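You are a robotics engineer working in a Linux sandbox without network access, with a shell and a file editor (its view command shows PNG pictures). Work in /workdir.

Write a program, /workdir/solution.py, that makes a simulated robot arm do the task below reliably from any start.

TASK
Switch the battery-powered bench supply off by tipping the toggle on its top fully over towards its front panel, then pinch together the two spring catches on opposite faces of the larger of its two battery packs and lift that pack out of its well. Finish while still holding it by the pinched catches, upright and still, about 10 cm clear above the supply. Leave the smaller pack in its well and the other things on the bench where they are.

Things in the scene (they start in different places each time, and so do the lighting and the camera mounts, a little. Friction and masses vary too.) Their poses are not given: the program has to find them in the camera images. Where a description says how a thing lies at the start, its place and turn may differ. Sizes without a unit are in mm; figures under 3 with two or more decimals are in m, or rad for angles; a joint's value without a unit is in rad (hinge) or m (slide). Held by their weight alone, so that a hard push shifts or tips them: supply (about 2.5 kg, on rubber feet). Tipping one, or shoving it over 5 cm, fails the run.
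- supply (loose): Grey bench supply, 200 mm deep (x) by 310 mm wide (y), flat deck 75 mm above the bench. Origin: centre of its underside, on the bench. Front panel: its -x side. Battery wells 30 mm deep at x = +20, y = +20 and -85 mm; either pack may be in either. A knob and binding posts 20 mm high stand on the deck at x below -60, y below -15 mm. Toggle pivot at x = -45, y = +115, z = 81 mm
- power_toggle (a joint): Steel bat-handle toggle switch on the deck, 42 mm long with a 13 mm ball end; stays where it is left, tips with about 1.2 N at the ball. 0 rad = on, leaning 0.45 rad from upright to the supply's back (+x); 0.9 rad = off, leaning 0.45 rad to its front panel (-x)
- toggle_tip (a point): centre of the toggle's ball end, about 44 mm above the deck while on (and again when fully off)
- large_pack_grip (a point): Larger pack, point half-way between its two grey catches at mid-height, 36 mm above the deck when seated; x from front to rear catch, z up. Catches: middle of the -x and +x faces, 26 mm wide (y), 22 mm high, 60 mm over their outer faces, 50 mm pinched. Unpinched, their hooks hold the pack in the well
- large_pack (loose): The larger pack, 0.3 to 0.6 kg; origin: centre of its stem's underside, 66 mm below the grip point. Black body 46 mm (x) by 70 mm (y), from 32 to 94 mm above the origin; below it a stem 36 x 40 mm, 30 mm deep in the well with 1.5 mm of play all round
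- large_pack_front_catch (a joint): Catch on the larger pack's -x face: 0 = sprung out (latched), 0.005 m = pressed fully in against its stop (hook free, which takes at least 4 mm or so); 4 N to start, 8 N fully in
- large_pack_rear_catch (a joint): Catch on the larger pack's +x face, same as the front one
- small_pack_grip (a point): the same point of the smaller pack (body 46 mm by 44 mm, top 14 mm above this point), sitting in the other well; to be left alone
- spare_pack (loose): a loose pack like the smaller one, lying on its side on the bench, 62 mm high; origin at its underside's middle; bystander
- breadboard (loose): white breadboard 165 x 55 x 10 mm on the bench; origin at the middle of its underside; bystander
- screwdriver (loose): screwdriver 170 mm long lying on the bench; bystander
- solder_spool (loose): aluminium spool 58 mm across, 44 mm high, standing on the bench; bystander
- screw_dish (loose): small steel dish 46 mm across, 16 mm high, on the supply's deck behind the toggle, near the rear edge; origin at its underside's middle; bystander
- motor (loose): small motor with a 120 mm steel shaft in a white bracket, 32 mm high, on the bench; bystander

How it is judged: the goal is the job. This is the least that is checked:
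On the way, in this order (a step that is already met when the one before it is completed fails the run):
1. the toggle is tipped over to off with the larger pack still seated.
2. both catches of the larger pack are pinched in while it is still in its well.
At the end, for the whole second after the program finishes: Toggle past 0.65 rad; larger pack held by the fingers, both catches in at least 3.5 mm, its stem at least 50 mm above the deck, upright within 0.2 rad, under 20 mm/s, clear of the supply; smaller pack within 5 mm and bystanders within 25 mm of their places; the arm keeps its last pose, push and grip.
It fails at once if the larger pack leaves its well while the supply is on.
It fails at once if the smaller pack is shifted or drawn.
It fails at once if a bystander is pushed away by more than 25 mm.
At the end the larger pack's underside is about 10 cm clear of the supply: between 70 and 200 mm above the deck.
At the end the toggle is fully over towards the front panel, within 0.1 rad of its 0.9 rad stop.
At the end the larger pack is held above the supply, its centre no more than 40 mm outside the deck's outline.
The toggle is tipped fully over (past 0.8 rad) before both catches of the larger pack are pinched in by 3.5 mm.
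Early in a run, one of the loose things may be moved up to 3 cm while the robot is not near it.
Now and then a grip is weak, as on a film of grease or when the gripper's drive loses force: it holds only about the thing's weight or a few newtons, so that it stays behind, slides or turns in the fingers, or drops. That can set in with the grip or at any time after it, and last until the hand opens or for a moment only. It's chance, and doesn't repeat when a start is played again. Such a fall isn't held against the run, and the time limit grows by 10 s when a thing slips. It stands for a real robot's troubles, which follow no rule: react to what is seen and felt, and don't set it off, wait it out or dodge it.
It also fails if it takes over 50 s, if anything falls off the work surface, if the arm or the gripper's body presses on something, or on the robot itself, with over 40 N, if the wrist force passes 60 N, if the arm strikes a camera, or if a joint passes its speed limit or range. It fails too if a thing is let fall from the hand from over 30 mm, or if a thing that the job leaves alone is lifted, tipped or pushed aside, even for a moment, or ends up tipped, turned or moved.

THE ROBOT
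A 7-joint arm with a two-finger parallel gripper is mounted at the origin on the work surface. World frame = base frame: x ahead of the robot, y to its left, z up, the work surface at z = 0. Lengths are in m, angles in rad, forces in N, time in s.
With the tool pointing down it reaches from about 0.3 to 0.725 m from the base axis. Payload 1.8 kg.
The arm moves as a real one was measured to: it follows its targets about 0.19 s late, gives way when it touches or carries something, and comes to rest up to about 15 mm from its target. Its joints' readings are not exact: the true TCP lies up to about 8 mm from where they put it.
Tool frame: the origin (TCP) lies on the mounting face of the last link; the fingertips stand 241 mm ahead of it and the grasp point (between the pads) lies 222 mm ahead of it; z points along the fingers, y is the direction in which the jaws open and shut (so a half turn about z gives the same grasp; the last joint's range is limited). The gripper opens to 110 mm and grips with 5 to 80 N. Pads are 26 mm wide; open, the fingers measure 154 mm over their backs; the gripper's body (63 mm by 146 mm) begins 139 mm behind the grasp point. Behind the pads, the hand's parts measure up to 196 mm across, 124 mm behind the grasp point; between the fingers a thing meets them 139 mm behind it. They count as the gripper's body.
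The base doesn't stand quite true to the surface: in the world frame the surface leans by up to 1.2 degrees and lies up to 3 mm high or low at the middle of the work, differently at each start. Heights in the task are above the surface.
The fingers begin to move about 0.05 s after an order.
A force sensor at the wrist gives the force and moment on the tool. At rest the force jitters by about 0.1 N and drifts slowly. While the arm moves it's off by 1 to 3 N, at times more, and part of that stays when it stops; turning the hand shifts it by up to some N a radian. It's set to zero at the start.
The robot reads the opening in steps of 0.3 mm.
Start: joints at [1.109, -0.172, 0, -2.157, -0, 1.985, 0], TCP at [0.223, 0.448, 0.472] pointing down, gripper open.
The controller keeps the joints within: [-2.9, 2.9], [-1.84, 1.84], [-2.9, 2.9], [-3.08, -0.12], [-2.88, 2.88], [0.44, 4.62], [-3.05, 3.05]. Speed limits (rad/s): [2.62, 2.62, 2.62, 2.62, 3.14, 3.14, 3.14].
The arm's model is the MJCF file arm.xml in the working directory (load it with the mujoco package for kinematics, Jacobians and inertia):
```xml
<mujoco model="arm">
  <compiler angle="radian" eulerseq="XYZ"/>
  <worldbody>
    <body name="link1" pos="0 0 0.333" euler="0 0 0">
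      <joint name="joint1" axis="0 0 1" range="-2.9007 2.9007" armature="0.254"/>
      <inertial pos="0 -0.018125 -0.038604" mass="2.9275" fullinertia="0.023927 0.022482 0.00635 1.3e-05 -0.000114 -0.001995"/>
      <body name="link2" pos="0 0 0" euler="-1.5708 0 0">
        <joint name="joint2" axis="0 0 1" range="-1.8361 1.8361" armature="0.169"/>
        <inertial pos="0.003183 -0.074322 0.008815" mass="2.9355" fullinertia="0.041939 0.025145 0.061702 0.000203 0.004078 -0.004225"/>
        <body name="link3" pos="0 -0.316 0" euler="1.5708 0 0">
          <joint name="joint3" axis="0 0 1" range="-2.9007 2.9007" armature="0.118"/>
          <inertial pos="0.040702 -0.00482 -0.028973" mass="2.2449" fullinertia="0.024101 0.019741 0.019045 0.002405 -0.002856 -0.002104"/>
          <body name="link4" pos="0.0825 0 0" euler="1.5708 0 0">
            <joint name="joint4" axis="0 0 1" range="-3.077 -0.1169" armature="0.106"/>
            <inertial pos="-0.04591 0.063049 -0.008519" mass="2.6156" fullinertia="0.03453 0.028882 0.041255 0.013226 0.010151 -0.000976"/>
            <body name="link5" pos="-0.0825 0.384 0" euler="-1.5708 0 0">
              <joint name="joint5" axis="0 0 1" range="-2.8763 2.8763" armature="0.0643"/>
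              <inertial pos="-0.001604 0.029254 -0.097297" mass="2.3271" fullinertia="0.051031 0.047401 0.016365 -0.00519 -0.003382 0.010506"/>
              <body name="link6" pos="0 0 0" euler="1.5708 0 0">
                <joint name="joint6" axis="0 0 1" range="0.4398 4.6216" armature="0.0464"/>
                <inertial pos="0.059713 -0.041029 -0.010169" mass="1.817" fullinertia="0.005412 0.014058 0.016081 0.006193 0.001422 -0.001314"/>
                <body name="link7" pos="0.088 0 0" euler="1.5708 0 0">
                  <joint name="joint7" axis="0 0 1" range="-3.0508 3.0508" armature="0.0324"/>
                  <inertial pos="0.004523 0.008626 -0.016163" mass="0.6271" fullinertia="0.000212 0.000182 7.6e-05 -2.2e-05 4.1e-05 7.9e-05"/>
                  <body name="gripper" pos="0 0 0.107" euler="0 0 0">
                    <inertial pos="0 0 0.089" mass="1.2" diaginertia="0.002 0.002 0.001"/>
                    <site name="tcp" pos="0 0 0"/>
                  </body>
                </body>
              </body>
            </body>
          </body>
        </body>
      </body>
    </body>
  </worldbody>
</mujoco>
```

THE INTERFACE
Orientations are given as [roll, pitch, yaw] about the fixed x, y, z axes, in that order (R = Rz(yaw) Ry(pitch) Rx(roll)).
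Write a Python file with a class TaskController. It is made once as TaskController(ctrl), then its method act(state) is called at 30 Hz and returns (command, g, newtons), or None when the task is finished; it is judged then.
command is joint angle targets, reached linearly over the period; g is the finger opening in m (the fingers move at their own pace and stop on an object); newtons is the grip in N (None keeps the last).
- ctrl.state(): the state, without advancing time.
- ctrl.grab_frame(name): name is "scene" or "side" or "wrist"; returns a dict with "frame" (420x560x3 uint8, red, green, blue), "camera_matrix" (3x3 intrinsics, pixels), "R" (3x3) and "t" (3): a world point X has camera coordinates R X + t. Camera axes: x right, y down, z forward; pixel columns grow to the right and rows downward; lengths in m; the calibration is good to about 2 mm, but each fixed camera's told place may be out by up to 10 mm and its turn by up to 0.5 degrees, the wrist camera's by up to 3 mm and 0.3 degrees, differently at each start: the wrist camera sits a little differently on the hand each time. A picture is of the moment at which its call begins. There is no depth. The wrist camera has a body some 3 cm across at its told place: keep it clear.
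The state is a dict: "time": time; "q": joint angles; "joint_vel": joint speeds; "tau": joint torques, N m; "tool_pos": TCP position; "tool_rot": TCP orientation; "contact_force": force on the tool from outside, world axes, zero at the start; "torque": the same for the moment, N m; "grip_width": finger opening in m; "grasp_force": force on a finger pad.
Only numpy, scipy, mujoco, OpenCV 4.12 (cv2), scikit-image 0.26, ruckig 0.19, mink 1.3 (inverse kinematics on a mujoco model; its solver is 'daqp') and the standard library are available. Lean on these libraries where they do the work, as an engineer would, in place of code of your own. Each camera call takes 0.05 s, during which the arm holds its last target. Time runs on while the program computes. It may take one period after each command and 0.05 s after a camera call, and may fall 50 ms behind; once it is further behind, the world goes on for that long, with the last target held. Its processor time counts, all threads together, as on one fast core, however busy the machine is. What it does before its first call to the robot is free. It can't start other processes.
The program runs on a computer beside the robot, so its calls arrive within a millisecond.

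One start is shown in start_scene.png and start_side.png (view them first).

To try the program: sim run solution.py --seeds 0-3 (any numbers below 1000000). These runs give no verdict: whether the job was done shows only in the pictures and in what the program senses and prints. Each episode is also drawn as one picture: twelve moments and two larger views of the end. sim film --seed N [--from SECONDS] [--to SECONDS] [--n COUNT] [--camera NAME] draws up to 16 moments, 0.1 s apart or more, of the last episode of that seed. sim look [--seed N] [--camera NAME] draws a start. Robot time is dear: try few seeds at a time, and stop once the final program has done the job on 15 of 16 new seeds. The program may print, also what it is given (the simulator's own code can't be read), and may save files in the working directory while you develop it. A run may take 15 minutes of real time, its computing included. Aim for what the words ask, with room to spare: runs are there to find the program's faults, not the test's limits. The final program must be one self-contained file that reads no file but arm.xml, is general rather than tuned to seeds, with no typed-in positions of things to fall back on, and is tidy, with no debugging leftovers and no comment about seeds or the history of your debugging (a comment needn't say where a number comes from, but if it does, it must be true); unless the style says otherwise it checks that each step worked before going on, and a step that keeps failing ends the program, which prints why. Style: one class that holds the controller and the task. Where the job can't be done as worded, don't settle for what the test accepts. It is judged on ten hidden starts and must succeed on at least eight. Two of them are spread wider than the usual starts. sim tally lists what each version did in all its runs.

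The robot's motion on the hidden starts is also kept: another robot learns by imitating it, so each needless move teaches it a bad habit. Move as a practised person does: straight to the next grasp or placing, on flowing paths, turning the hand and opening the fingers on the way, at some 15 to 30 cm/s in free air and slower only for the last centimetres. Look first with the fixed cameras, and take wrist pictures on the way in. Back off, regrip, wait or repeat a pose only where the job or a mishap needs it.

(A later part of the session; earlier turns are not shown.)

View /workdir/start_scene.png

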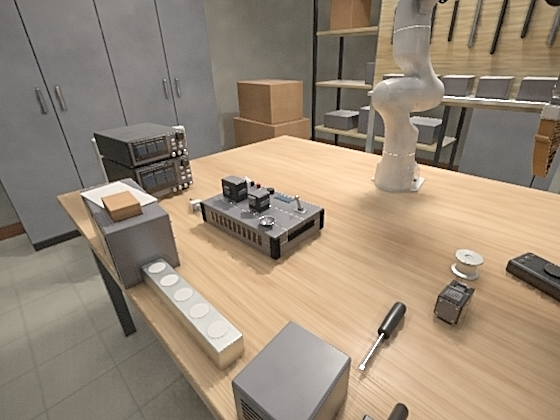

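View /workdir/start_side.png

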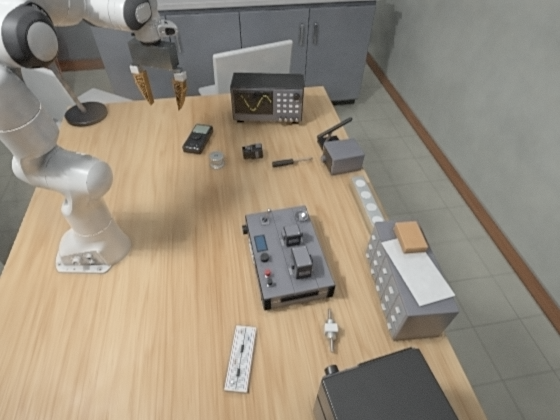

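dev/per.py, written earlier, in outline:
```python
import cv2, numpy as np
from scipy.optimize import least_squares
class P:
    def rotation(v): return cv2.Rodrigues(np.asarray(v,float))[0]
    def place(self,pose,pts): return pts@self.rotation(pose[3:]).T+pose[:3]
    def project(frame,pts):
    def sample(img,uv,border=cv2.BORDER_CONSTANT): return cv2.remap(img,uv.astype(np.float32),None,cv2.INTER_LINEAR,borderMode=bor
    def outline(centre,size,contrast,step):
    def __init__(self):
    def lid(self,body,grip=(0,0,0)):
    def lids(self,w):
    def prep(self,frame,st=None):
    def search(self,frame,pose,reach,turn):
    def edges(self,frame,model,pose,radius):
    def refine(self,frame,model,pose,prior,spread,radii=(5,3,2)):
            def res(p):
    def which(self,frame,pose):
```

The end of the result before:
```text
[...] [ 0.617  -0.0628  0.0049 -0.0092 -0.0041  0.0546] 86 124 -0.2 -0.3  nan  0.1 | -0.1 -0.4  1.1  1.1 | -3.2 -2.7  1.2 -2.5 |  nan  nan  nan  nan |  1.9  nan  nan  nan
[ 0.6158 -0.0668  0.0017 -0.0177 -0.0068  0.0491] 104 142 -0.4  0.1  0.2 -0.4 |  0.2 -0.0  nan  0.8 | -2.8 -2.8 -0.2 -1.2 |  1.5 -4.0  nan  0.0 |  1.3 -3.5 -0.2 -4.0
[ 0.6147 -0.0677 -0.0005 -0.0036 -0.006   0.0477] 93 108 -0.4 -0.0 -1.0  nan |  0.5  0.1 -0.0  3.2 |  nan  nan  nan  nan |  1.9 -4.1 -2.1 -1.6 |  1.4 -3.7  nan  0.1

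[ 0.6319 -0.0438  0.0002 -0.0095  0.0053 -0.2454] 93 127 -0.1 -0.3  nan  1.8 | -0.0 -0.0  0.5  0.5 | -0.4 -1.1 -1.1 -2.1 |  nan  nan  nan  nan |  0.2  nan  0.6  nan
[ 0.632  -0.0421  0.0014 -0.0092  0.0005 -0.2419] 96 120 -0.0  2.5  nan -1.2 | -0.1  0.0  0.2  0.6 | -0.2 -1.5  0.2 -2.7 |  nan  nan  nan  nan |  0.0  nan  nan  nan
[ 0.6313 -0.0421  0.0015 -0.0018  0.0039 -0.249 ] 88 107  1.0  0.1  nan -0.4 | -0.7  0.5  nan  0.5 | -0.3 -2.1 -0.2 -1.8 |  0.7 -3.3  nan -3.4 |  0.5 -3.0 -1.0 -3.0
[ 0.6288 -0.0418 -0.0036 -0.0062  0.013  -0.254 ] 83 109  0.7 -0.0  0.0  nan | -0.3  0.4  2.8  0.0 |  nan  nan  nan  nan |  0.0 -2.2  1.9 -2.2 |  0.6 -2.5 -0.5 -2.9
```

```bash
cd /workdir; cat > dev/z.py <<'E'
from per import *
import pickle,glob
p=P(); out=[]
for f,w in zip(sorted(glob.glob('data/fly_*')),(0,1,1,1)):
    d=pickle.load(open(f,'rb')); x,y,a=d['c']; row=[]
    for st,fr in [d['fr'][4],d['fr'][6]]:
        fr=p.prep(fr,st); po=p.search(fr,np.array([x,y,0,0,0,a]),.055,.125)
        pr=po*[1,1,0,0,0,1]; sp=np.array([.02,.02,.006,.012,.012,.05])
        po,g,k=p.refine(fr,p.marks,po,pr,sp)
        im=p.draw(fr,np.vstack([p.marks,p.lids(w)]),po,3)
        row.append(im[420:1080,600:1480] if not row else im[100:940,240:1120])
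    out.append(np.vstack(row))
cv2.imwrite('pics/a.png',np.hstack([out[0],out[2]])[...,::-1])
E
python dev/z.py
```

View /workdir/pics/a.png

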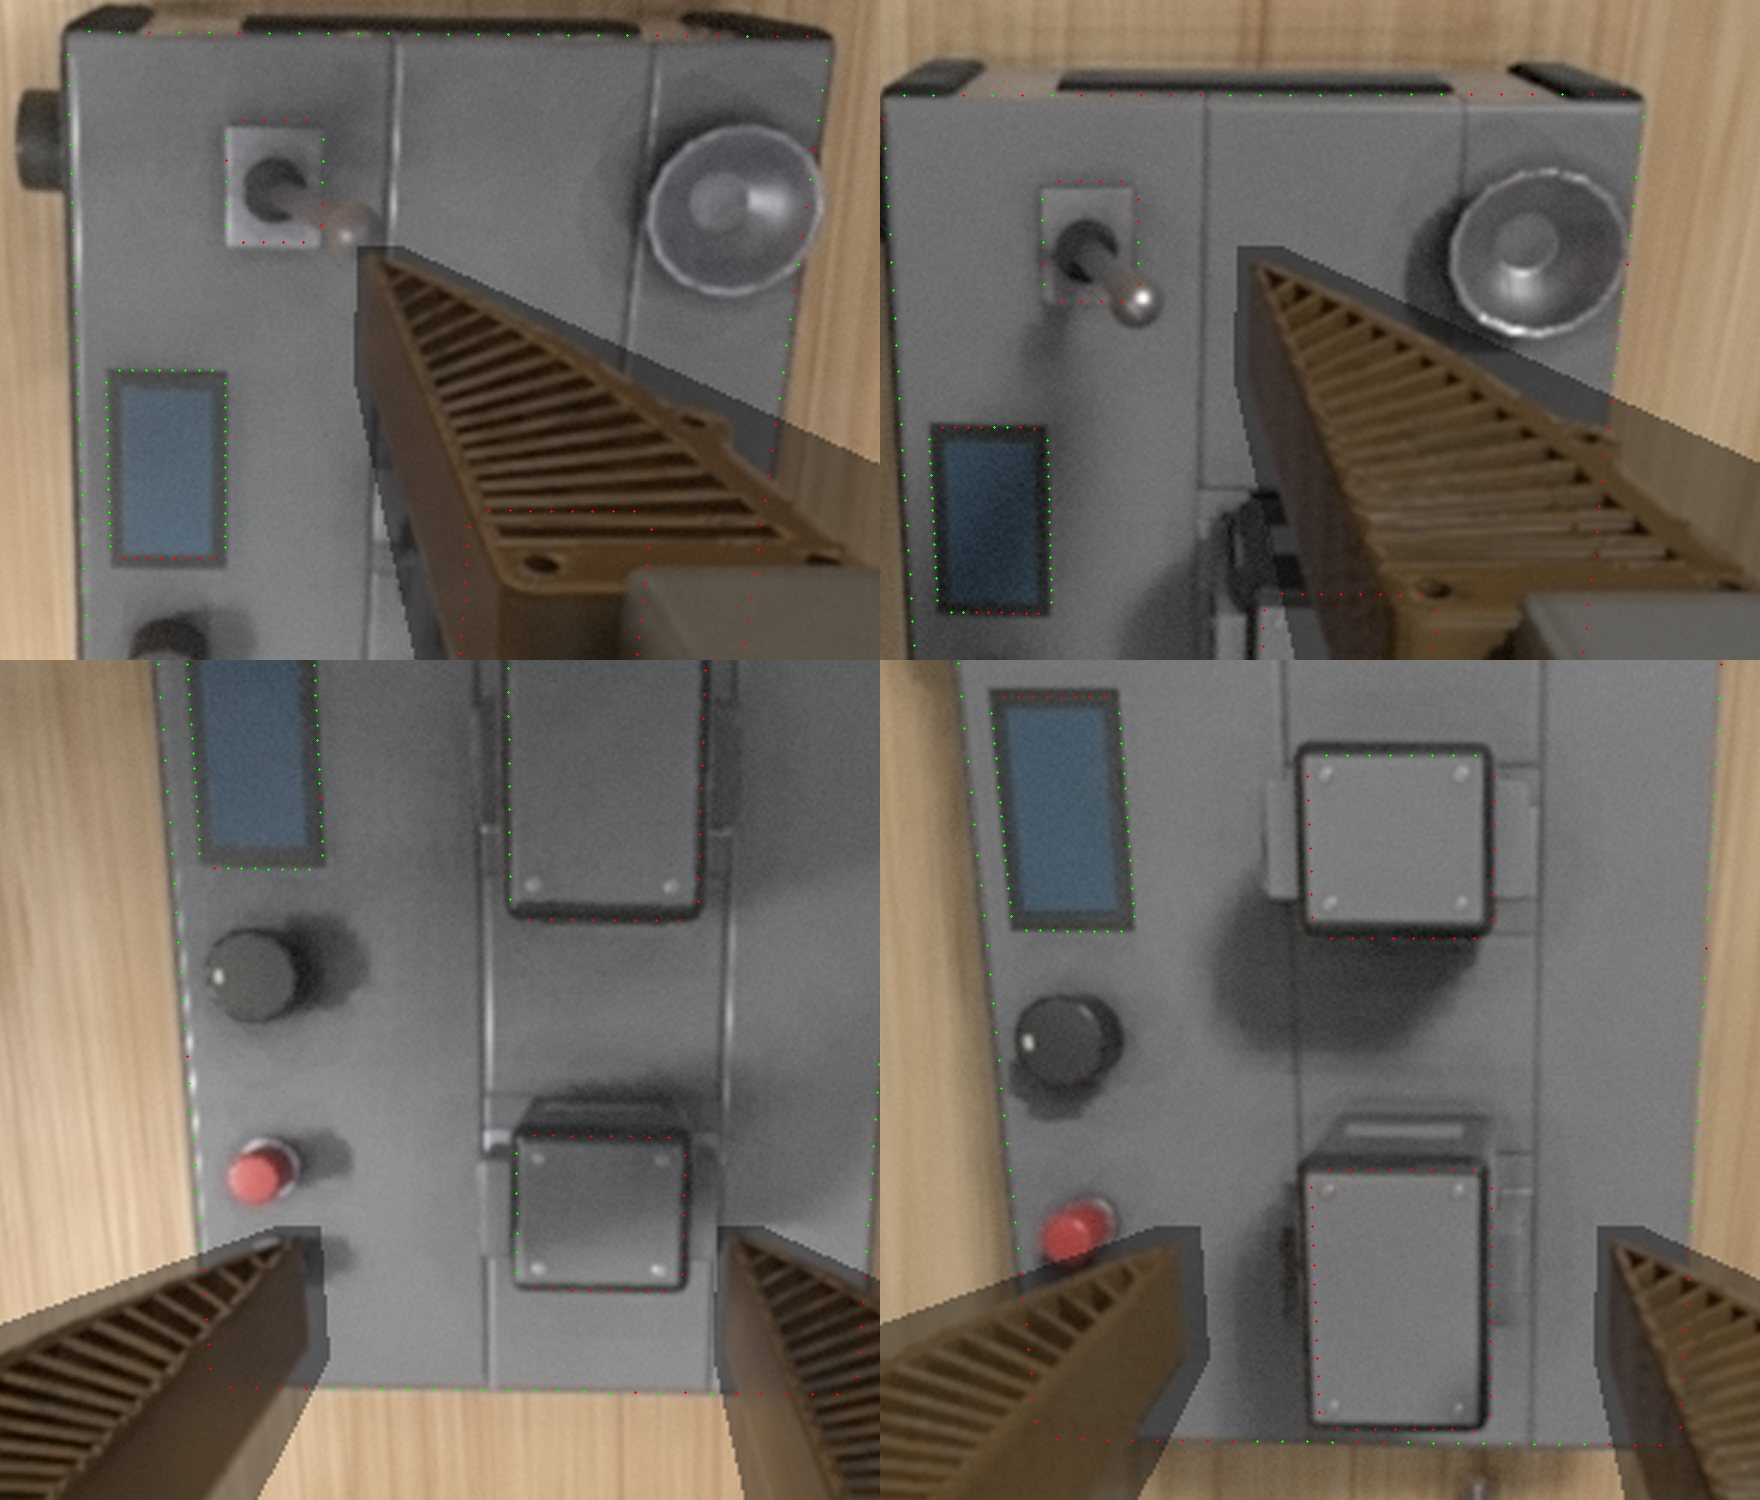

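```bash
cd /workdir; cat > solution.py <<'E'
"""Switch the bench supply off, then pinch its larger battery pack and lift it out.

The fixed cameras find the supply and tell the packs apart; wrist pictures taken on
the way in refine its pose. All hand motion is planned in the supply's frame, with the
jaws along its x axis, so that one grip opening serves both the toggle and the pack.

A pose is a 6-vector: position and rotation vector. A hand pose is that of the grasp
point in the supply's frame, its rotation counted from HAND_DOWN.
"""
from collections import deque

import cv2
import mink
import mujoco
import numpy as np
from ruckig import InputParameter, Ruckig, Trajectory
from scipy.interpolate import BSpline
from scipy.optimize import least_squares
from scipy.spatial.transform import Rotation

# Supply, in its own frame.
DECK_Z = 0.075
DECK_SIZE = np.array([0.200, 0.310])
DISPLAY = ((-0.075, 0.029, 0.076), (0.034, 0.062))
TOGGLE_PLATE = ((-0.045, 0.115, 0.076), (0.026, 0.034))
TOGGLE_PIVOT = np.array([-0.045, 0.115, 0.081])
TOGGLE_THROW = 0.042 * np.sin(0.45)
BALL_RADIUS = 0.0065
SEATED_GRIPS = np.array([[0.020, 0.020, 0.111], [0.020, -0.085, 0.111]])

# Packs: depth, width and height of the body's top above the grip point.
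LARGE_PACK = np.array([0.046, 0.070, 0.028])
SMALL_PACK = np.array([0.046, 0.044, 0.014])
BODY_BELOW_GRIP = 0.034
STEM_BELOW_GRIP = 0.066
LID_INSET = 0.003
PINCHED_WIDTHS = (0.0475, 0.0520)

# Hand.
GRASP_DEPTH = 0.222
FINGERTIP = 0.019
HAND_DOWN = np.array([[0.0, 1.0, 0.0], [1.0, 0.0, 0.0], [0.0, 0.0, -1.0]])
FINGER_PROFILE = np.array([  # Tool x, offset outwards from the pad, tool z; with a margin.
    [0.015, -0.002, 0.244], [0.015, 0.006, 0.244], [0.019, -0.002, 0.130],
    [0.022, 0.045, 0.130], [0.025, 0.045, 0.090], [0.025, -0.002, 0.090]])
PALM_ROW = 388  # The hand's body can hide the wrist picture from this row down.
OPENING = 0.090
GRIP_FORCE = 45.0

# Arm.
PERIOD = 1 / 30
LAG = 0.19
JOINT_FRICTION = np.array([0.009, 0.017, 0.007, 0.020, 0.012, 0.023, 0.014])  # As target offsets.
JOINT_SPEED = 1.8

# Task.
PUSH_HEIGHT = 0.108  # Of the fingertips, a centimetre below the ball's centre.
STOP_FORCE = 4.5
BUMP_FORCE = 14.0
CLEARANCE = 0.100
TRIES = 4

SQUARE = np.array([[-0.5, -0.5], [0.5, -0.5], [0.5, 0.5], [-0.5, 0.5]])


class TaskController:
    def __init__(self, ctrl):
        self.ctrl = ctrl
        model = mujoco.MjModel.from_xml_path("arm.xml")
        self.arm = mink.Configuration(model)
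        self.tool_task = mink.FrameTask("tcp", "site", position_cost=1.0, orientation_cost=0.5)
        self.elbow_task = mink.PostureTask(model, cost=[0, 0, 0.03, 0, 0, 0, 0])
        self.elbow_task.set_target(np.zeros(7))
        self.joint_limits = model.jnt_range.T + [[0.03], [-0.03]]
        self.deck_marks = np.vstack([
            self._outline((0, 0, DECK_Z), DECK_SIZE, 0, 0.008),
            self._outline(*DISPLAY, -1, 0.004),
            self._outline(*TOGGLE_PLATE, 0, 0.006)])
        self.lid_marks = self._outline((0, 0, LARGE_PACK[2]), LARGE_PACK[:2] - 2 * LID_INSET, 1, 0.004)

        self.state = None
        self.supply = None  # Latest estimate of the supply's pose in the world.
        self.eased = None  # Two filter stages that ease the motion onto a new estimate.
        self.fixes = 0  # Wrist pictures in which the supply was found.
        self.well = None
        self.pack = None  # Pose of the larger pack's grip point in the supply's frame.
        self.hand = None  # Planned hand pose.
        self.opening = OPENING
        self.history = deque(maxlen=16)
        self.trim = np.zeros(7)
        self.target = None
        self.last_picture = -np.inf
        self.steps = self._run()

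    def act(self, state):
        self.state = state
        try:
            return next(self.steps, None)
        except RuntimeError as error:
            print(f"Stopped: {error}")
            return None

    # ------------------------------------------------------------------ task

    def _run(self):
        self._survey()
        self.arm.update(self.state["q"])
        self.target = np.array(self.state["q"])
        self.history.append(np.r_[self.state["time"], self.target])
        self.hand = self._measured_hand()
        yield from self._switch_off()
        yield from self._draw_pack()

    def _switch_off(self):
        on_x = TOGGLE_PIVOT[0] + TOGGLE_THROW + BALL_RADIUS - OPENING / 2
        off_x = on_x - 2 * TOGGLE_THROW
        behind = np.array([on_x + 0.014, TOGGLE_PIVOT[1], PUSH_HEIGHT + FINGERTIP, 0, 0, 0])
        above = self._moved(behind, z=0.11)
        path = [above, self._moved(behind, z=0.05), behind]
        yield from self._follow(path, 0.28, watch=self._watch_supply)
        rest = self._force()
        pushed = yield from self._follow(
            [self._moved(behind, x=off_x - 0.008 - behind[0])], 0.07,
            watch=lambda: (self._force() - rest)[0] > STOP_FORCE)
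        if not pushed:
            pushed = yield from self._hold(0.6, lambda: (self._force() - rest)[0] > STOP_FORCE)
        print("toggle", pushed, self._measured_hand()[0] - off_x)

    def _draw_pack(self):
        grip = self.pack.copy()
        start = self._measured_hand()
        path = [self._moved(start, x=0.012, z=0.07), np.r_[grip[:2], 0.215, 0, 0, 0], self._moved(grip, z=0.06), grip]
        yield from self._follow(path, 0.2, watch=self._watch_pack)
        yield from self._hold(0.3)
        print("at pack", self._measured_hand() - self.pack)
        self.opening = 0.040
        yield from self._hold(0.7)
        print("width", self.state["grip_width"])
        top = self._moved(self.hand, z=DECK_Z + CLEARANCE + STEM_BELOW_GRIP - grip[2])
        yield from self._follow([top], 0.15, watch=self._watch_pack)
        yield from self._hold(1.0, self._watch_pack)

    # ---------------------------------------------------------------- motion

    @staticmethod
    def _moved(pose, x=0.0, y=0.0, z=0.0):
        return pose + [x, y, z, 0, 0, 0]

    def _measured_hand(self):
        tool = Rotation.from_euler("xyz", self.state["tool_rot"]).as_matrix()
        grasp = self.state["tool_pos"] + GRASP_DEPTH * tool[:, 2]
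        return self._relative(self.supply, self._pose(grasp, tool @ HAND_DOWN.T))

    def _force(self):
        """Force on the tool in the supply's axes."""
        return self.state["contact_force"] @ self._rotation(self.supply)

    def _follow(self, points, speed, watch=None):
        """Move along the B-spline with these control points; True if `watch` cut it short."""
        points = np.vstack([self.hand, *points])
        degree = min(3, len(points) - 1)
        knots = np.r_[np.zeros(degree), np.linspace(0, 1, len(points) - degree + 1), np.ones(degree)]
        curve = BSpline(knots, points, degree)(np.linspace(0, 1, 300))
        strides = np.linalg.norm(np.diff(curve, axis=0) * [1, 1, 1, 0.2, 0.2, 0.2], axis=1)
        distance = np.r_[0, np.cumsum(strides)]
        request, timing = InputParameter(1), Trajectory(1)
        request.target_position = [distance[-1]]
        request.max_velocity, request.max_acceleration, request.max_jerk = [speed], [0.5], [2.0]
        Ruckig(1).calculate(request, timing)
        began, elapsed = self.state["time"], 0.0
        while elapsed < timing.duration:
            if watch and watch():
                return True
            elapsed = min(self.state["time"] + PERIOD - began, timing.duration)
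            along = timing.at_time(elapsed)[0][0]
            self.hand = np.array([np.interp(along, distance, axis) for axis in curve.T])
            yield self._servo()
        return False

    def _hold(self, seconds, watch=None):
        """Keep the planned pose; True if `watch` cut the wait short."""
        end = self.state["time"] + seconds
        while self.state["time"] < end:
            if watch and watch():
                return True
            yield self._servo()
        return False

    def _servo(self):
        """One command towards the planned hand pose, making up for joint friction and sag."""
        now = self.state["time"]
        dt = max(now + PERIOD - self.history[-1][0], PERIOD)
        ease = 1 - np.exp(-dt / 0.1)
        self.eased[0] += ease * (self.supply - self.eased[0])
        self.eased[1] += ease * (self.eased[0] - self.eased[1])
        tool = self._rotation(self.eased[1]) @ self._rotation(self.hand) @ HAND_DOWN
        tcp = self._place(self.eased[1], self.hand[:3]) - GRASP_DEPTH * tool[:, 2]
        self.tool_task.set_target(mink.SE3.from_rotation_and_translation(mink.SO3.from_matrix(tool), tcp))
        for _ in range(2):
            step = mink.solve_ik(self.arm, [self.tool_task, self.elbow_task], 1.0, "daqp", damping=1e-5)
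            self.arm.integrate_inplace(step, 1.0)
        planned = self.arm.q
        self.history.append(np.r_[now + PERIOD, planned])

        times, *joints = np.transpose(self.history)
        due, soon = np.array([np.interp([now - LAG, now - LAG / 3], times, joint) for joint in joints]).T
        error = due - self.state["q"]
        self.trim = np.clip(self.trim + 2.5 * dt * np.clip(error, -0.01, 0.01), -0.05, 0.05)
        friction = JOINT_FRICTION * np.tanh((soon - due + 0.7 * error) / 0.004)
        wanted = planned + friction + self.trim + np.clip(0.5 * error, -0.03, 0.03)
        limit = JOINT_SPEED * PERIOD
        self.target = np.clip(self.target + np.clip(wanted - self.target, -limit, limit), *self.joint_limits)
        return self.target, self.opening, GRIP_FORCE

    # ------------------------------------------------------------ perception

    def _survey(self):
        """Find the supply and the well of the larger pack with the fixed cameras."""
        frames = [self._picture(name) for name in ("side", "scene")]
        rough = self._find_grey_deck(frames)
        poses, vote = [], 0.0
        for frame in frames:
            pose = self._search_deck(frame, rough, 0.04)
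            pose, matched, seen = self._fit(frame, self.deck_marks, pose, [0.02, 0.02, 0.002, 0.005, 0.005, 0.05])
            if matched > 0.45 * seen:
                poses.append(pose)
                vote += self._well_vote(frame, pose)
        if not poses:
            raise RuntimeError("the fixed cameras do not see the supply")
        self.supply = np.mean(poses, axis=0)
        self.eased = np.array([self.supply, self.supply])
        self.well = int(vote < 0)
        self.pack = np.r_[SEATED_GRIPS[self.well], 0, 0, 0]
        self.state = self.ctrl.state()
        print("survey", self.supply, len(poses), vote)

    def _watch_supply(self):
        near = np.linalg.norm(self._measured_hand()[:2] - TOGGLE_PIVOT[:2]) < 0.09
        if near and self.state["time"] - self.last_picture > 0.25:
            self._fix_supply(self._picture("wrist"))
        return False

    def _watch_pack(self):
        near = np.linalg.norm(self._measured_hand()[:2] - self.pack[:2]) < 0.04
        if near and self.state["time"] - self.last_picture > 0.25:
            frame = self._picture("wrist")
            if self.opening == OPENING:
                self._fix_supply(frame)
                guess = self._compose(self.supply, self.pack)
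            else:
                guess = self._compose(self.supply, frame["hand"])
            pose, matched, seen = self._fit(frame, self.lid_marks, guess, [0.01, 0.01, 0.004, 0.01, 0.01, 0.03], (8, 4, 2))
            print("lid", self._relative(guess, pose), matched, seen)
        return False

    def _fix_supply(self, frame):
        """Update the supply's pose from a wrist picture that shows enough of the deck."""
        guess = self.supply if self.fixes >= 2 else self._search_deck(frame, self.supply, 0.055)
        pose, matched, seen = self._fit(frame, self.deck_marks, guess, [0.01, 0.01, 0.004, 0.004, 0.004, 0.03])
        print("fix", round(self.state["time"], 2), pose, matched, seen)
        if matched >= max(60, 0.55 * seen):
            self.supply = pose
            self.fixes += 1

    def _picture(self, name):
        """A frame, with a smoothed image and a mask of the pixels that the hand leaves clear."""
        self.state = self.ctrl.state()
        frame = dict(self.ctrl.grab_frame(name))
        frame["image"] = cv2.GaussianBlur(frame["frame"].astype(np.float32), (0, 0), 0.7)
        frame["clear"] = np.pad(np.ones(np.subtract(frame["image"].shape[:2], 8), np.float32), 4)
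        if name == "wrist":
            frame["hand"] = self._measured_hand()
            tool = Rotation.from_euler("xyz", self.state["tool_rot"]).as_matrix()
            finger = np.vstack([FINGER_PROFILE, FINGER_PROFILE * [-1, 1, 1]]) + [0, self.state["grip_width"] / 2, 0]
            for side in (-1, 1):
                self._paint(frame["clear"], frame, finger * [1, side, 1] @ tool.T + self.state["tool_pos"], 0)
            frame["clear"][PALM_ROW:] = 0
        self.state = self.ctrl.state()
        self.last_picture = self.state["time"]
        return frame

    def _find_grey_deck(self, frames):
        """Rough pose: a deck-sized patch, grey from both cameras, with wood all round it."""
        cell, half = 0.005, 44
        xs, ys = np.arange(0.05, 1.0, cell), np.arange(-0.6, 0.6, cell)
        plane = np.stack(np.broadcast_arrays(xs, ys[:, None], DECK_Z), axis=-1)
        grey = np.ones(plane.shape[:2], np.float32)
        for frame in frames:
            red, _, blue = cv2.split(frame["image"])
            greyness = np.clip((0.17 - (red - blue) / (red + blue + 30)) / 0.08, 0, 1)
            grey = np.minimum(grey, self._sample(greyness, self._project(frame, plane)))
        offsets = cell * (np.indices((2 * half + 1,) * 2).T - half)
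        candidates = []
        for yaw in np.arange(-1.2, 1.21, 0.06):
            local = offsets @ self._rotation([0, 0, 0, 0, 0, yaw])[:2, :2]
            beyond = (np.abs(local) - DECK_SIZE / 2).max(axis=-1)
            inside = beyond < 0
            rim, ring = inside & (beyond > -0.03), ~inside & (beyond < 0.03)
            template = (inside / inside.sum() + rim / rim.sum()) / 2 - ring / ring.sum()
            _, score, _, (i, j) = cv2.minMaxLoc(cv2.matchTemplate(grey, np.float32(template), cv2.TM_CCORR))
            candidates.append((score, xs[i + half], ys[j + half], yaw))
        _, x, y, yaw = max(candidates)
        return np.array([x, y, 0, 0, 0, yaw])

    def _search_deck(self, frame, pose, reach):
        """The shift and turn of `pose` that lay the most deck marks on edges of their direction."""
        cell = 0.002
        slack = int(reach / cell)
        half = slack + 90
        corners = (SQUARE + 0.5) * 2 * half
        seen_at = self._project(frame, self._place(pose, np.c_[(corners - half) * cell, np.full(4, DECK_Z)]))
        warp = cv2.getPerspectiveTransform(np.float32(seen_at), np.float32(corners))
        top, clear = (cv2.warpPerspective(frame[key], warp, (2 * half + 1,) * 2) for key in ("image", "clear"))
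        clear = cv2.erode(clear, None) > 0.99
        slopes = [np.sqrt(cv2.transform(cv2.Sobel(top, -1, 1 - axis, axis, scale=1 / 8) ** 2, np.full((1, 3), 1 / 3)))
                  for axis in (0, 1)]
        evidence = [clear * (np.tanh(np.maximum(slopes[axis] - slopes[1 - axis], 0) / 6) - 0.15) for axis in (0, 1)]
        axes = np.abs(self.deck_marks[:, 3]).astype(int)
        span = 2 * slack + 1
        candidates = []
        for yaw in np.linspace(-0.125, 0.125, 11):
            cells = np.rint(self._place([0, 0, 0, 0, 0, yaw], self.deck_marks[:, :3])[:, :2] / cell).astype(int)
            votes = sum(evidence[axis][j:j + span, i:i + span] for axis, (i, j) in zip(axes, cells + half - slack))
            _, score, _, (i, j) = cv2.minMaxLoc(votes)
            candidates.append((score, (i - slack) * cell, (j - slack) * cell, yaw))
        _, x, y, yaw = max(candidates)
        return self._compose(pose, np.array([x, y, 0, 0, 0, yaw]))

    def _well_vote(self, frame, pose):
        """Positive if the packs' dark sides fit better with the larger pack in the first well."""
        eye = self._relative(pose, self._pose(-frame["R"].T @ frame["t"], np.eye(3)))[:3]
        sides = np.zeros((2, *frame["clear"].shape), np.float32)
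        for well, canvas in enumerate(sides):
            packs = [(SEATED_GRIPS[well], LARGE_PACK), (SEATED_GRIPS[1 - well], SMALL_PACK)]
            for grip, size in sorted(packs, key=lambda pack: -np.linalg.norm(pack[0] - eye)):
                body = np.vstack([np.c_[SQUARE * size[:2], np.full(4, z)] for z in (-BODY_BELOW_GRIP, size[2])])
                lid = body[4:] - np.c_[SQUARE * 2 * LID_INSET, np.zeros(4)]
                self._paint(canvas, frame, self._place(pose, grip + body), 1)
                self._paint(canvas, frame, self._place(pose, grip + lid), 0)
        first, second = (frame["image"][sides[well] > sides[1 - well]].mean() for well in (0, 1))
        return np.log(second / first)

    def _fit(self, frame, marks, guess, spread, radii=(5, 3, 2)):
        """Pose near `guess` that lays the marks on edges; also how many match and are in view."""
        change = np.zeros(6)

        def residuals(change, points, edges, normals):
            pixels = self._project(frame, self._place(guess, self._place(change, points)))
            miss = ((pixels - edges) * normals).sum(axis=1) / 0.7
            return np.r_[0.7 * np.sign(miss) * np.sqrt(np.log1p(miss ** 2)), change / spread]

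        for radius in radii:
            edges, normals, offsets, _ = self._edges(frame, marks, self._compose(guess, change), radius)
            found = np.isfinite(offsets)
            change = least_squares(residuals, change, method="lm", x_scale=spread, ftol=1e-3, max_nfev=60,
                                   args=(marks[found, :3], edges[found], normals[found])).x
        pose = self._compose(guess, change)
        _, _, offsets, seen = self._edges(frame, marks, pose, 2)
        return pose, int(np.sum(np.abs(offsets) < 1.2)), int(seen.sum())

    def _edges(self, frame, marks, pose, radius):
        """The innermost clear edge across each mark within `radius` pixels (NaN if there is none)."""
        pixels = self._project(frame, self._place(pose, marks[:, :3]))
        tangents = self._project(frame, self._place(pose, marks[:, :3] + 0.001 * marks[:, 3:6])) - pixels
        normals = tangents[:, ::-1] * [-1, 1] / np.linalg.norm(tangents, axis=1, keepdims=True)
        steps = np.arange(-radius - 1.5, radius + 1.51, 0.5)
        lines = pixels[:, None] + steps[:, None] * normals[:, None]
        seen = self._sample(frame["clear"], lines).min(axis=1) > 0.99
        profiles = self._sample(frame["image"], lines)
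        drop = (profiles[:, :-4] - profiles[:, 4:]) / 2
        strength = np.where(marks[:, 6:] == 0, np.sqrt((drop ** 2).mean(axis=2)), marks[:, 6:] * drop.mean(axis=2))
        before, here, after = strength[:, :-2], strength[:, 1:-1], strength[:, 2:]
        peaks = (here >= before) & (here > after) & (here > np.maximum(3, 0.35 * here.max(axis=1, keepdims=True)))
        places = steps[3:-3] + 0.25 * (after - before) / np.maximum(2 * here - before - after, 1e-3)
        offsets = np.where(seen & peaks.any(axis=1), places[np.arange(len(marks)), peaks.argmax(axis=1)], np.nan)
        return pixels + offsets[:, None] * normals, normals, offsets, seen

    @staticmethod
    def _outline(centre, size, contrast, spacing):
        """Marks round a level rectangle: point, anticlockwise tangent and contrast.

        The contrast is 1 if the inside is the brighter, -1 if the darker, 0 if either.
        """
        corners = np.c_[SQUARE * size, np.zeros(4)] + centre
        marks = []
        for start, end in zip(corners, np.roll(corners, -1, axis=0)):
            length = np.linalg.norm(end - start)
            tangent = (end - start) / length
            for along in np.linspace(0.004, length - 0.004, int(length / spacing)):
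                marks.append([*(start + along * tangent), *np.rint(tangent), contrast])
        return np.array(marks)

    # -------------------------------------------------------------- geometry

    @staticmethod
    def _rotation(pose):
        return cv2.Rodrigues(np.array(pose[3:], float))[0]

    @staticmethod
    def _pose(position, rotation):
        return np.r_[position, Rotation.from_matrix(rotation).as_rotvec()]

    def _place(self, pose, points):
        return points @ self._rotation(pose).T + pose[:3]

    def _compose(self, outer, inner):
        return self._pose(self._place(outer, inner[:3]), self._rotation(outer) @ self._rotation(inner))

    def _relative(self, outer, pose):
        inverse = self._rotation(outer).T
        return self._pose(inverse @ (pose[:3] - outer[:3]), inverse @ self._rotation(pose))

    @staticmethod
    def _project(frame, points):
        rays = (points @ frame["R"].T + frame["t"]) @ frame["camera_matrix"].T
        return rays[..., :2] / np.maximum(rays[..., 2:], 1e-3)

    @staticmethod
    def _sample(image, pixels):
        return cv2.remap(image, np.float32(pixels), None, cv2.INTER_LINEAR)

    def _paint(self, canvas, frame, points, value):
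        hull = cv2.convexHull(np.int32(self._project(frame, points) * 16))
        cv2.fillConvexPoly(canvas, hull, value, shift=4)
E
cat > dev/wrap.py <<'E'

import pickle as _pk, time as _tm, os as _os
np.set_printoptions(precision=4,suppress=True,linewidth=200)
_Base=TaskController
class TaskController(_Base):
    def __init__(s,c):
        super().__init__(c); s.L=[]; s.F=[]
    def _picture(s,n):
        st=s.ctrl.state(); f=super()._picture(n)
        s.F.append((n,st,{k:f[k] for k in ('frame','R','t','camera_matrix')},None if s.supply is None else s.supply.copy(),None if s.pack is None else s.pack.copy())); return f
    def act(s,st):
        r=super().act(st)
        if r is not None and s.hand is not None: s.L.append((s.state,s.hand.copy(),s._measured_hand(),s._force(),np.array(r[0]),s.arm.q,r[1]))
        if r is None:
            tag='run_%d'%(_tm.time_ns()//1000%10**11); print(tag,'end',round(st['time'],2))
            _pk.dump(dict(L=s.L,F=s.F),open('/workdir/data/%s.pkl'%tag,'wb'))
        return r
E
cat > dev/show.py <<'E'
import pickle,sys,numpy as np
np.set_printoptions(precision=1,suppress=True,linewidth=220,formatter={'float':lambda v:'%6.1f'%v})
d=pickle.load(open('data/%s.pkl'%sys.argv[1],'rb')); a=float(sys.argv[2]); b=float(sys.argv[3]); n=int(sys.argv[4])
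T=np.array([l[0]['time'] for l in d['L']])+1/30; H=np.array([l[1] for l in d['L']])
for st,h,m,f,c,q,g in [l for l in d['L'] if a<=l[0]['time']<=b][::n]:
    hd=np.array([np.interp(st['time']-.19,T,x) for x in H.T])
    print('%5.2f'%st['time'],m[:3]*1e3,'err',(m-hd)*1e3,'F',f,'w %.1f g %.1f'%(st['grip_width']*1e3,st['grasp_force']),'M %.2f %.2f %.2f'%tuple(st['torque']))
E
cat solution.py dev/wrap.py > dbg.py; sim run dbg.py --seeds 1-2
```

```text
seed 1: ran (11.09 s, 0.07 s of it while the program computed)
  peaks (forces smoothed over 0.04 s; joint_speed as a share of its limit): {'wrist_N': 9.22, 'joint_speed': 0.32}
  printed:
    survey [ 0.5944  0.0132 -0.0029 -0.0003  0.0032  0.2646] 2 -0.7865025
    fix 2.19 [ 0.5938  0.0087  0.0013 -0.0028  0.0047  0.2762] 94 105
    fix 2.51 [ 0.5926  0.0087  0.0011 -0.0067  0.0071  0.2773] 98 121
    fix 2.83 [ 0.5923  0.0111  0.0029 -0.0122  0.0101  0.2853] 88 116
    toggle True 0.0026126873752223417
    fix 5.78 [ 0.5893  0.0069 -0.0001 -0.0142  0.0123  0.2854] 81 121
    lid [-0.0018 -0.0037 -0.0023  0.0117  0.     -0.0056] 52 52
    fix 6.09 [ 0.5877  0.0066 -0.0013 -0.0163  0.016   0.2705] 81 103
    lid [ 0.0002 -0.0022 -0.0006  0.0125  0.0023  0.0055] 52 52
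    at pack [-0.0025  0.0025 -0.0005  0.0039  0.0075  0.0034]
    width 0.04512000000000001
    lid [ 0.  0.  0.  0. -0. -0.] 0 22
    lid [ 0.      0.0014 -0.0001 -0.0001 -0.     -0.    ] 1 21
    lid [0. 0. 0. 0. 0. 0.] 0 22
    lid [ 0.  0.  0.  0. -0. -0.] 0 22
    lid [0. 0. 0. 0. 0. 0.] 0 22
    lid [ 0.  0.  0. -0.  0.  0.] 0 22
    lid [0. 0. 0. 0. 0. 0.] 0 22
    lid [0. 0. 0. 0. 0. 0.] 0 22
    run_18338326294 end 9.79
seed 2: ran (11.41 s, 0.07 s of it while the program computed)
  peaks (forces smoothed over 0.04 s; joint_speed as a share of its limit): {'wrist_N': 13.98, 'joint_speed': 0.23}
  printed:
    survey [ 0.635  -0.021  -0.0022  0.0022 -0.0008 -0.2223] 2 -0.62490046
    fix 2.39 [ 0.6355 -0.0373  0.0055  0.0038 -0.0011 -0.2355] 71 85
    fix 2.71 [ 0.6336 -0.0402  0.0018  0.0066 -0.0053 -0.2463] 103 121
    fix 3.02 [ 0.6332 -0.0386  0.0019  0.0106 -0.0101 -0.2458] 101 119
    toggle True -0.0005863554858795972
    fix 5.97 [ 0.6326 -0.0411 -0.0009  0.0088 -0.0098 -0.245 ] 107 120
    lid [-0.0012 -0.0023 -0.0008  0.009  -0.0006 -0.002 ] 52 52
    fix 6.29 [ 0.6305 -0.0403 -0.0022  0.0098 -0.0066 -0.2587] 83 103
    lid [ 0.0002 -0.0009 -0.0008  0.0115  0.0025  0.0104] 52 52
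    fix 6.61 [ 0.6313 -0.0394 -0.0001  0.0094 -0.003  -0.2579] 73 89
    lid [-0.0006 -0.0008  0.      0.0185  0.0037  0.0071] 52 52
    at pack [-0.0091  0.0013 -0.0117  0.0019  0.0207  0.0032]
    width 0.045684
    lid [-0.0009 -0.0045 -0.0019  0.0012  0.0013  0.0223] 21 21
    lid [-0.0009 -0.0044 -0.0018  0.0012  0.0014  0.022 ] 21 21
    lid [-0.0009 -0.0044 -0.0018  0.0013  0.0013  0.0209] 21 21
    lid [-0.0009 -0.0043 -0.0018  0.0012  0.0011  0.0224] 21 21
    lid [-0.0009 -0.0043 -0.0018  0.0012  0.0012  0.0229] 21 21
    lid [-0.0009 -0.0043 -0.0017  0.0011  0.0013  0.0199] 21 21
    lid [-0.001  -0.0043 -0.0018  0.0012  0.0012  0.0223] 21 21
    lid [-0.0009 -0.0043 -0.0018  0.0012  0.0012  0.0235] 21 21
    run_18341860901 end 10.11
seed 1 drawn, picture: /workdir/pics/film_18_1.png
seed 2 drawn, picture: /workdir/pics/film_18_2.png
2 run
```

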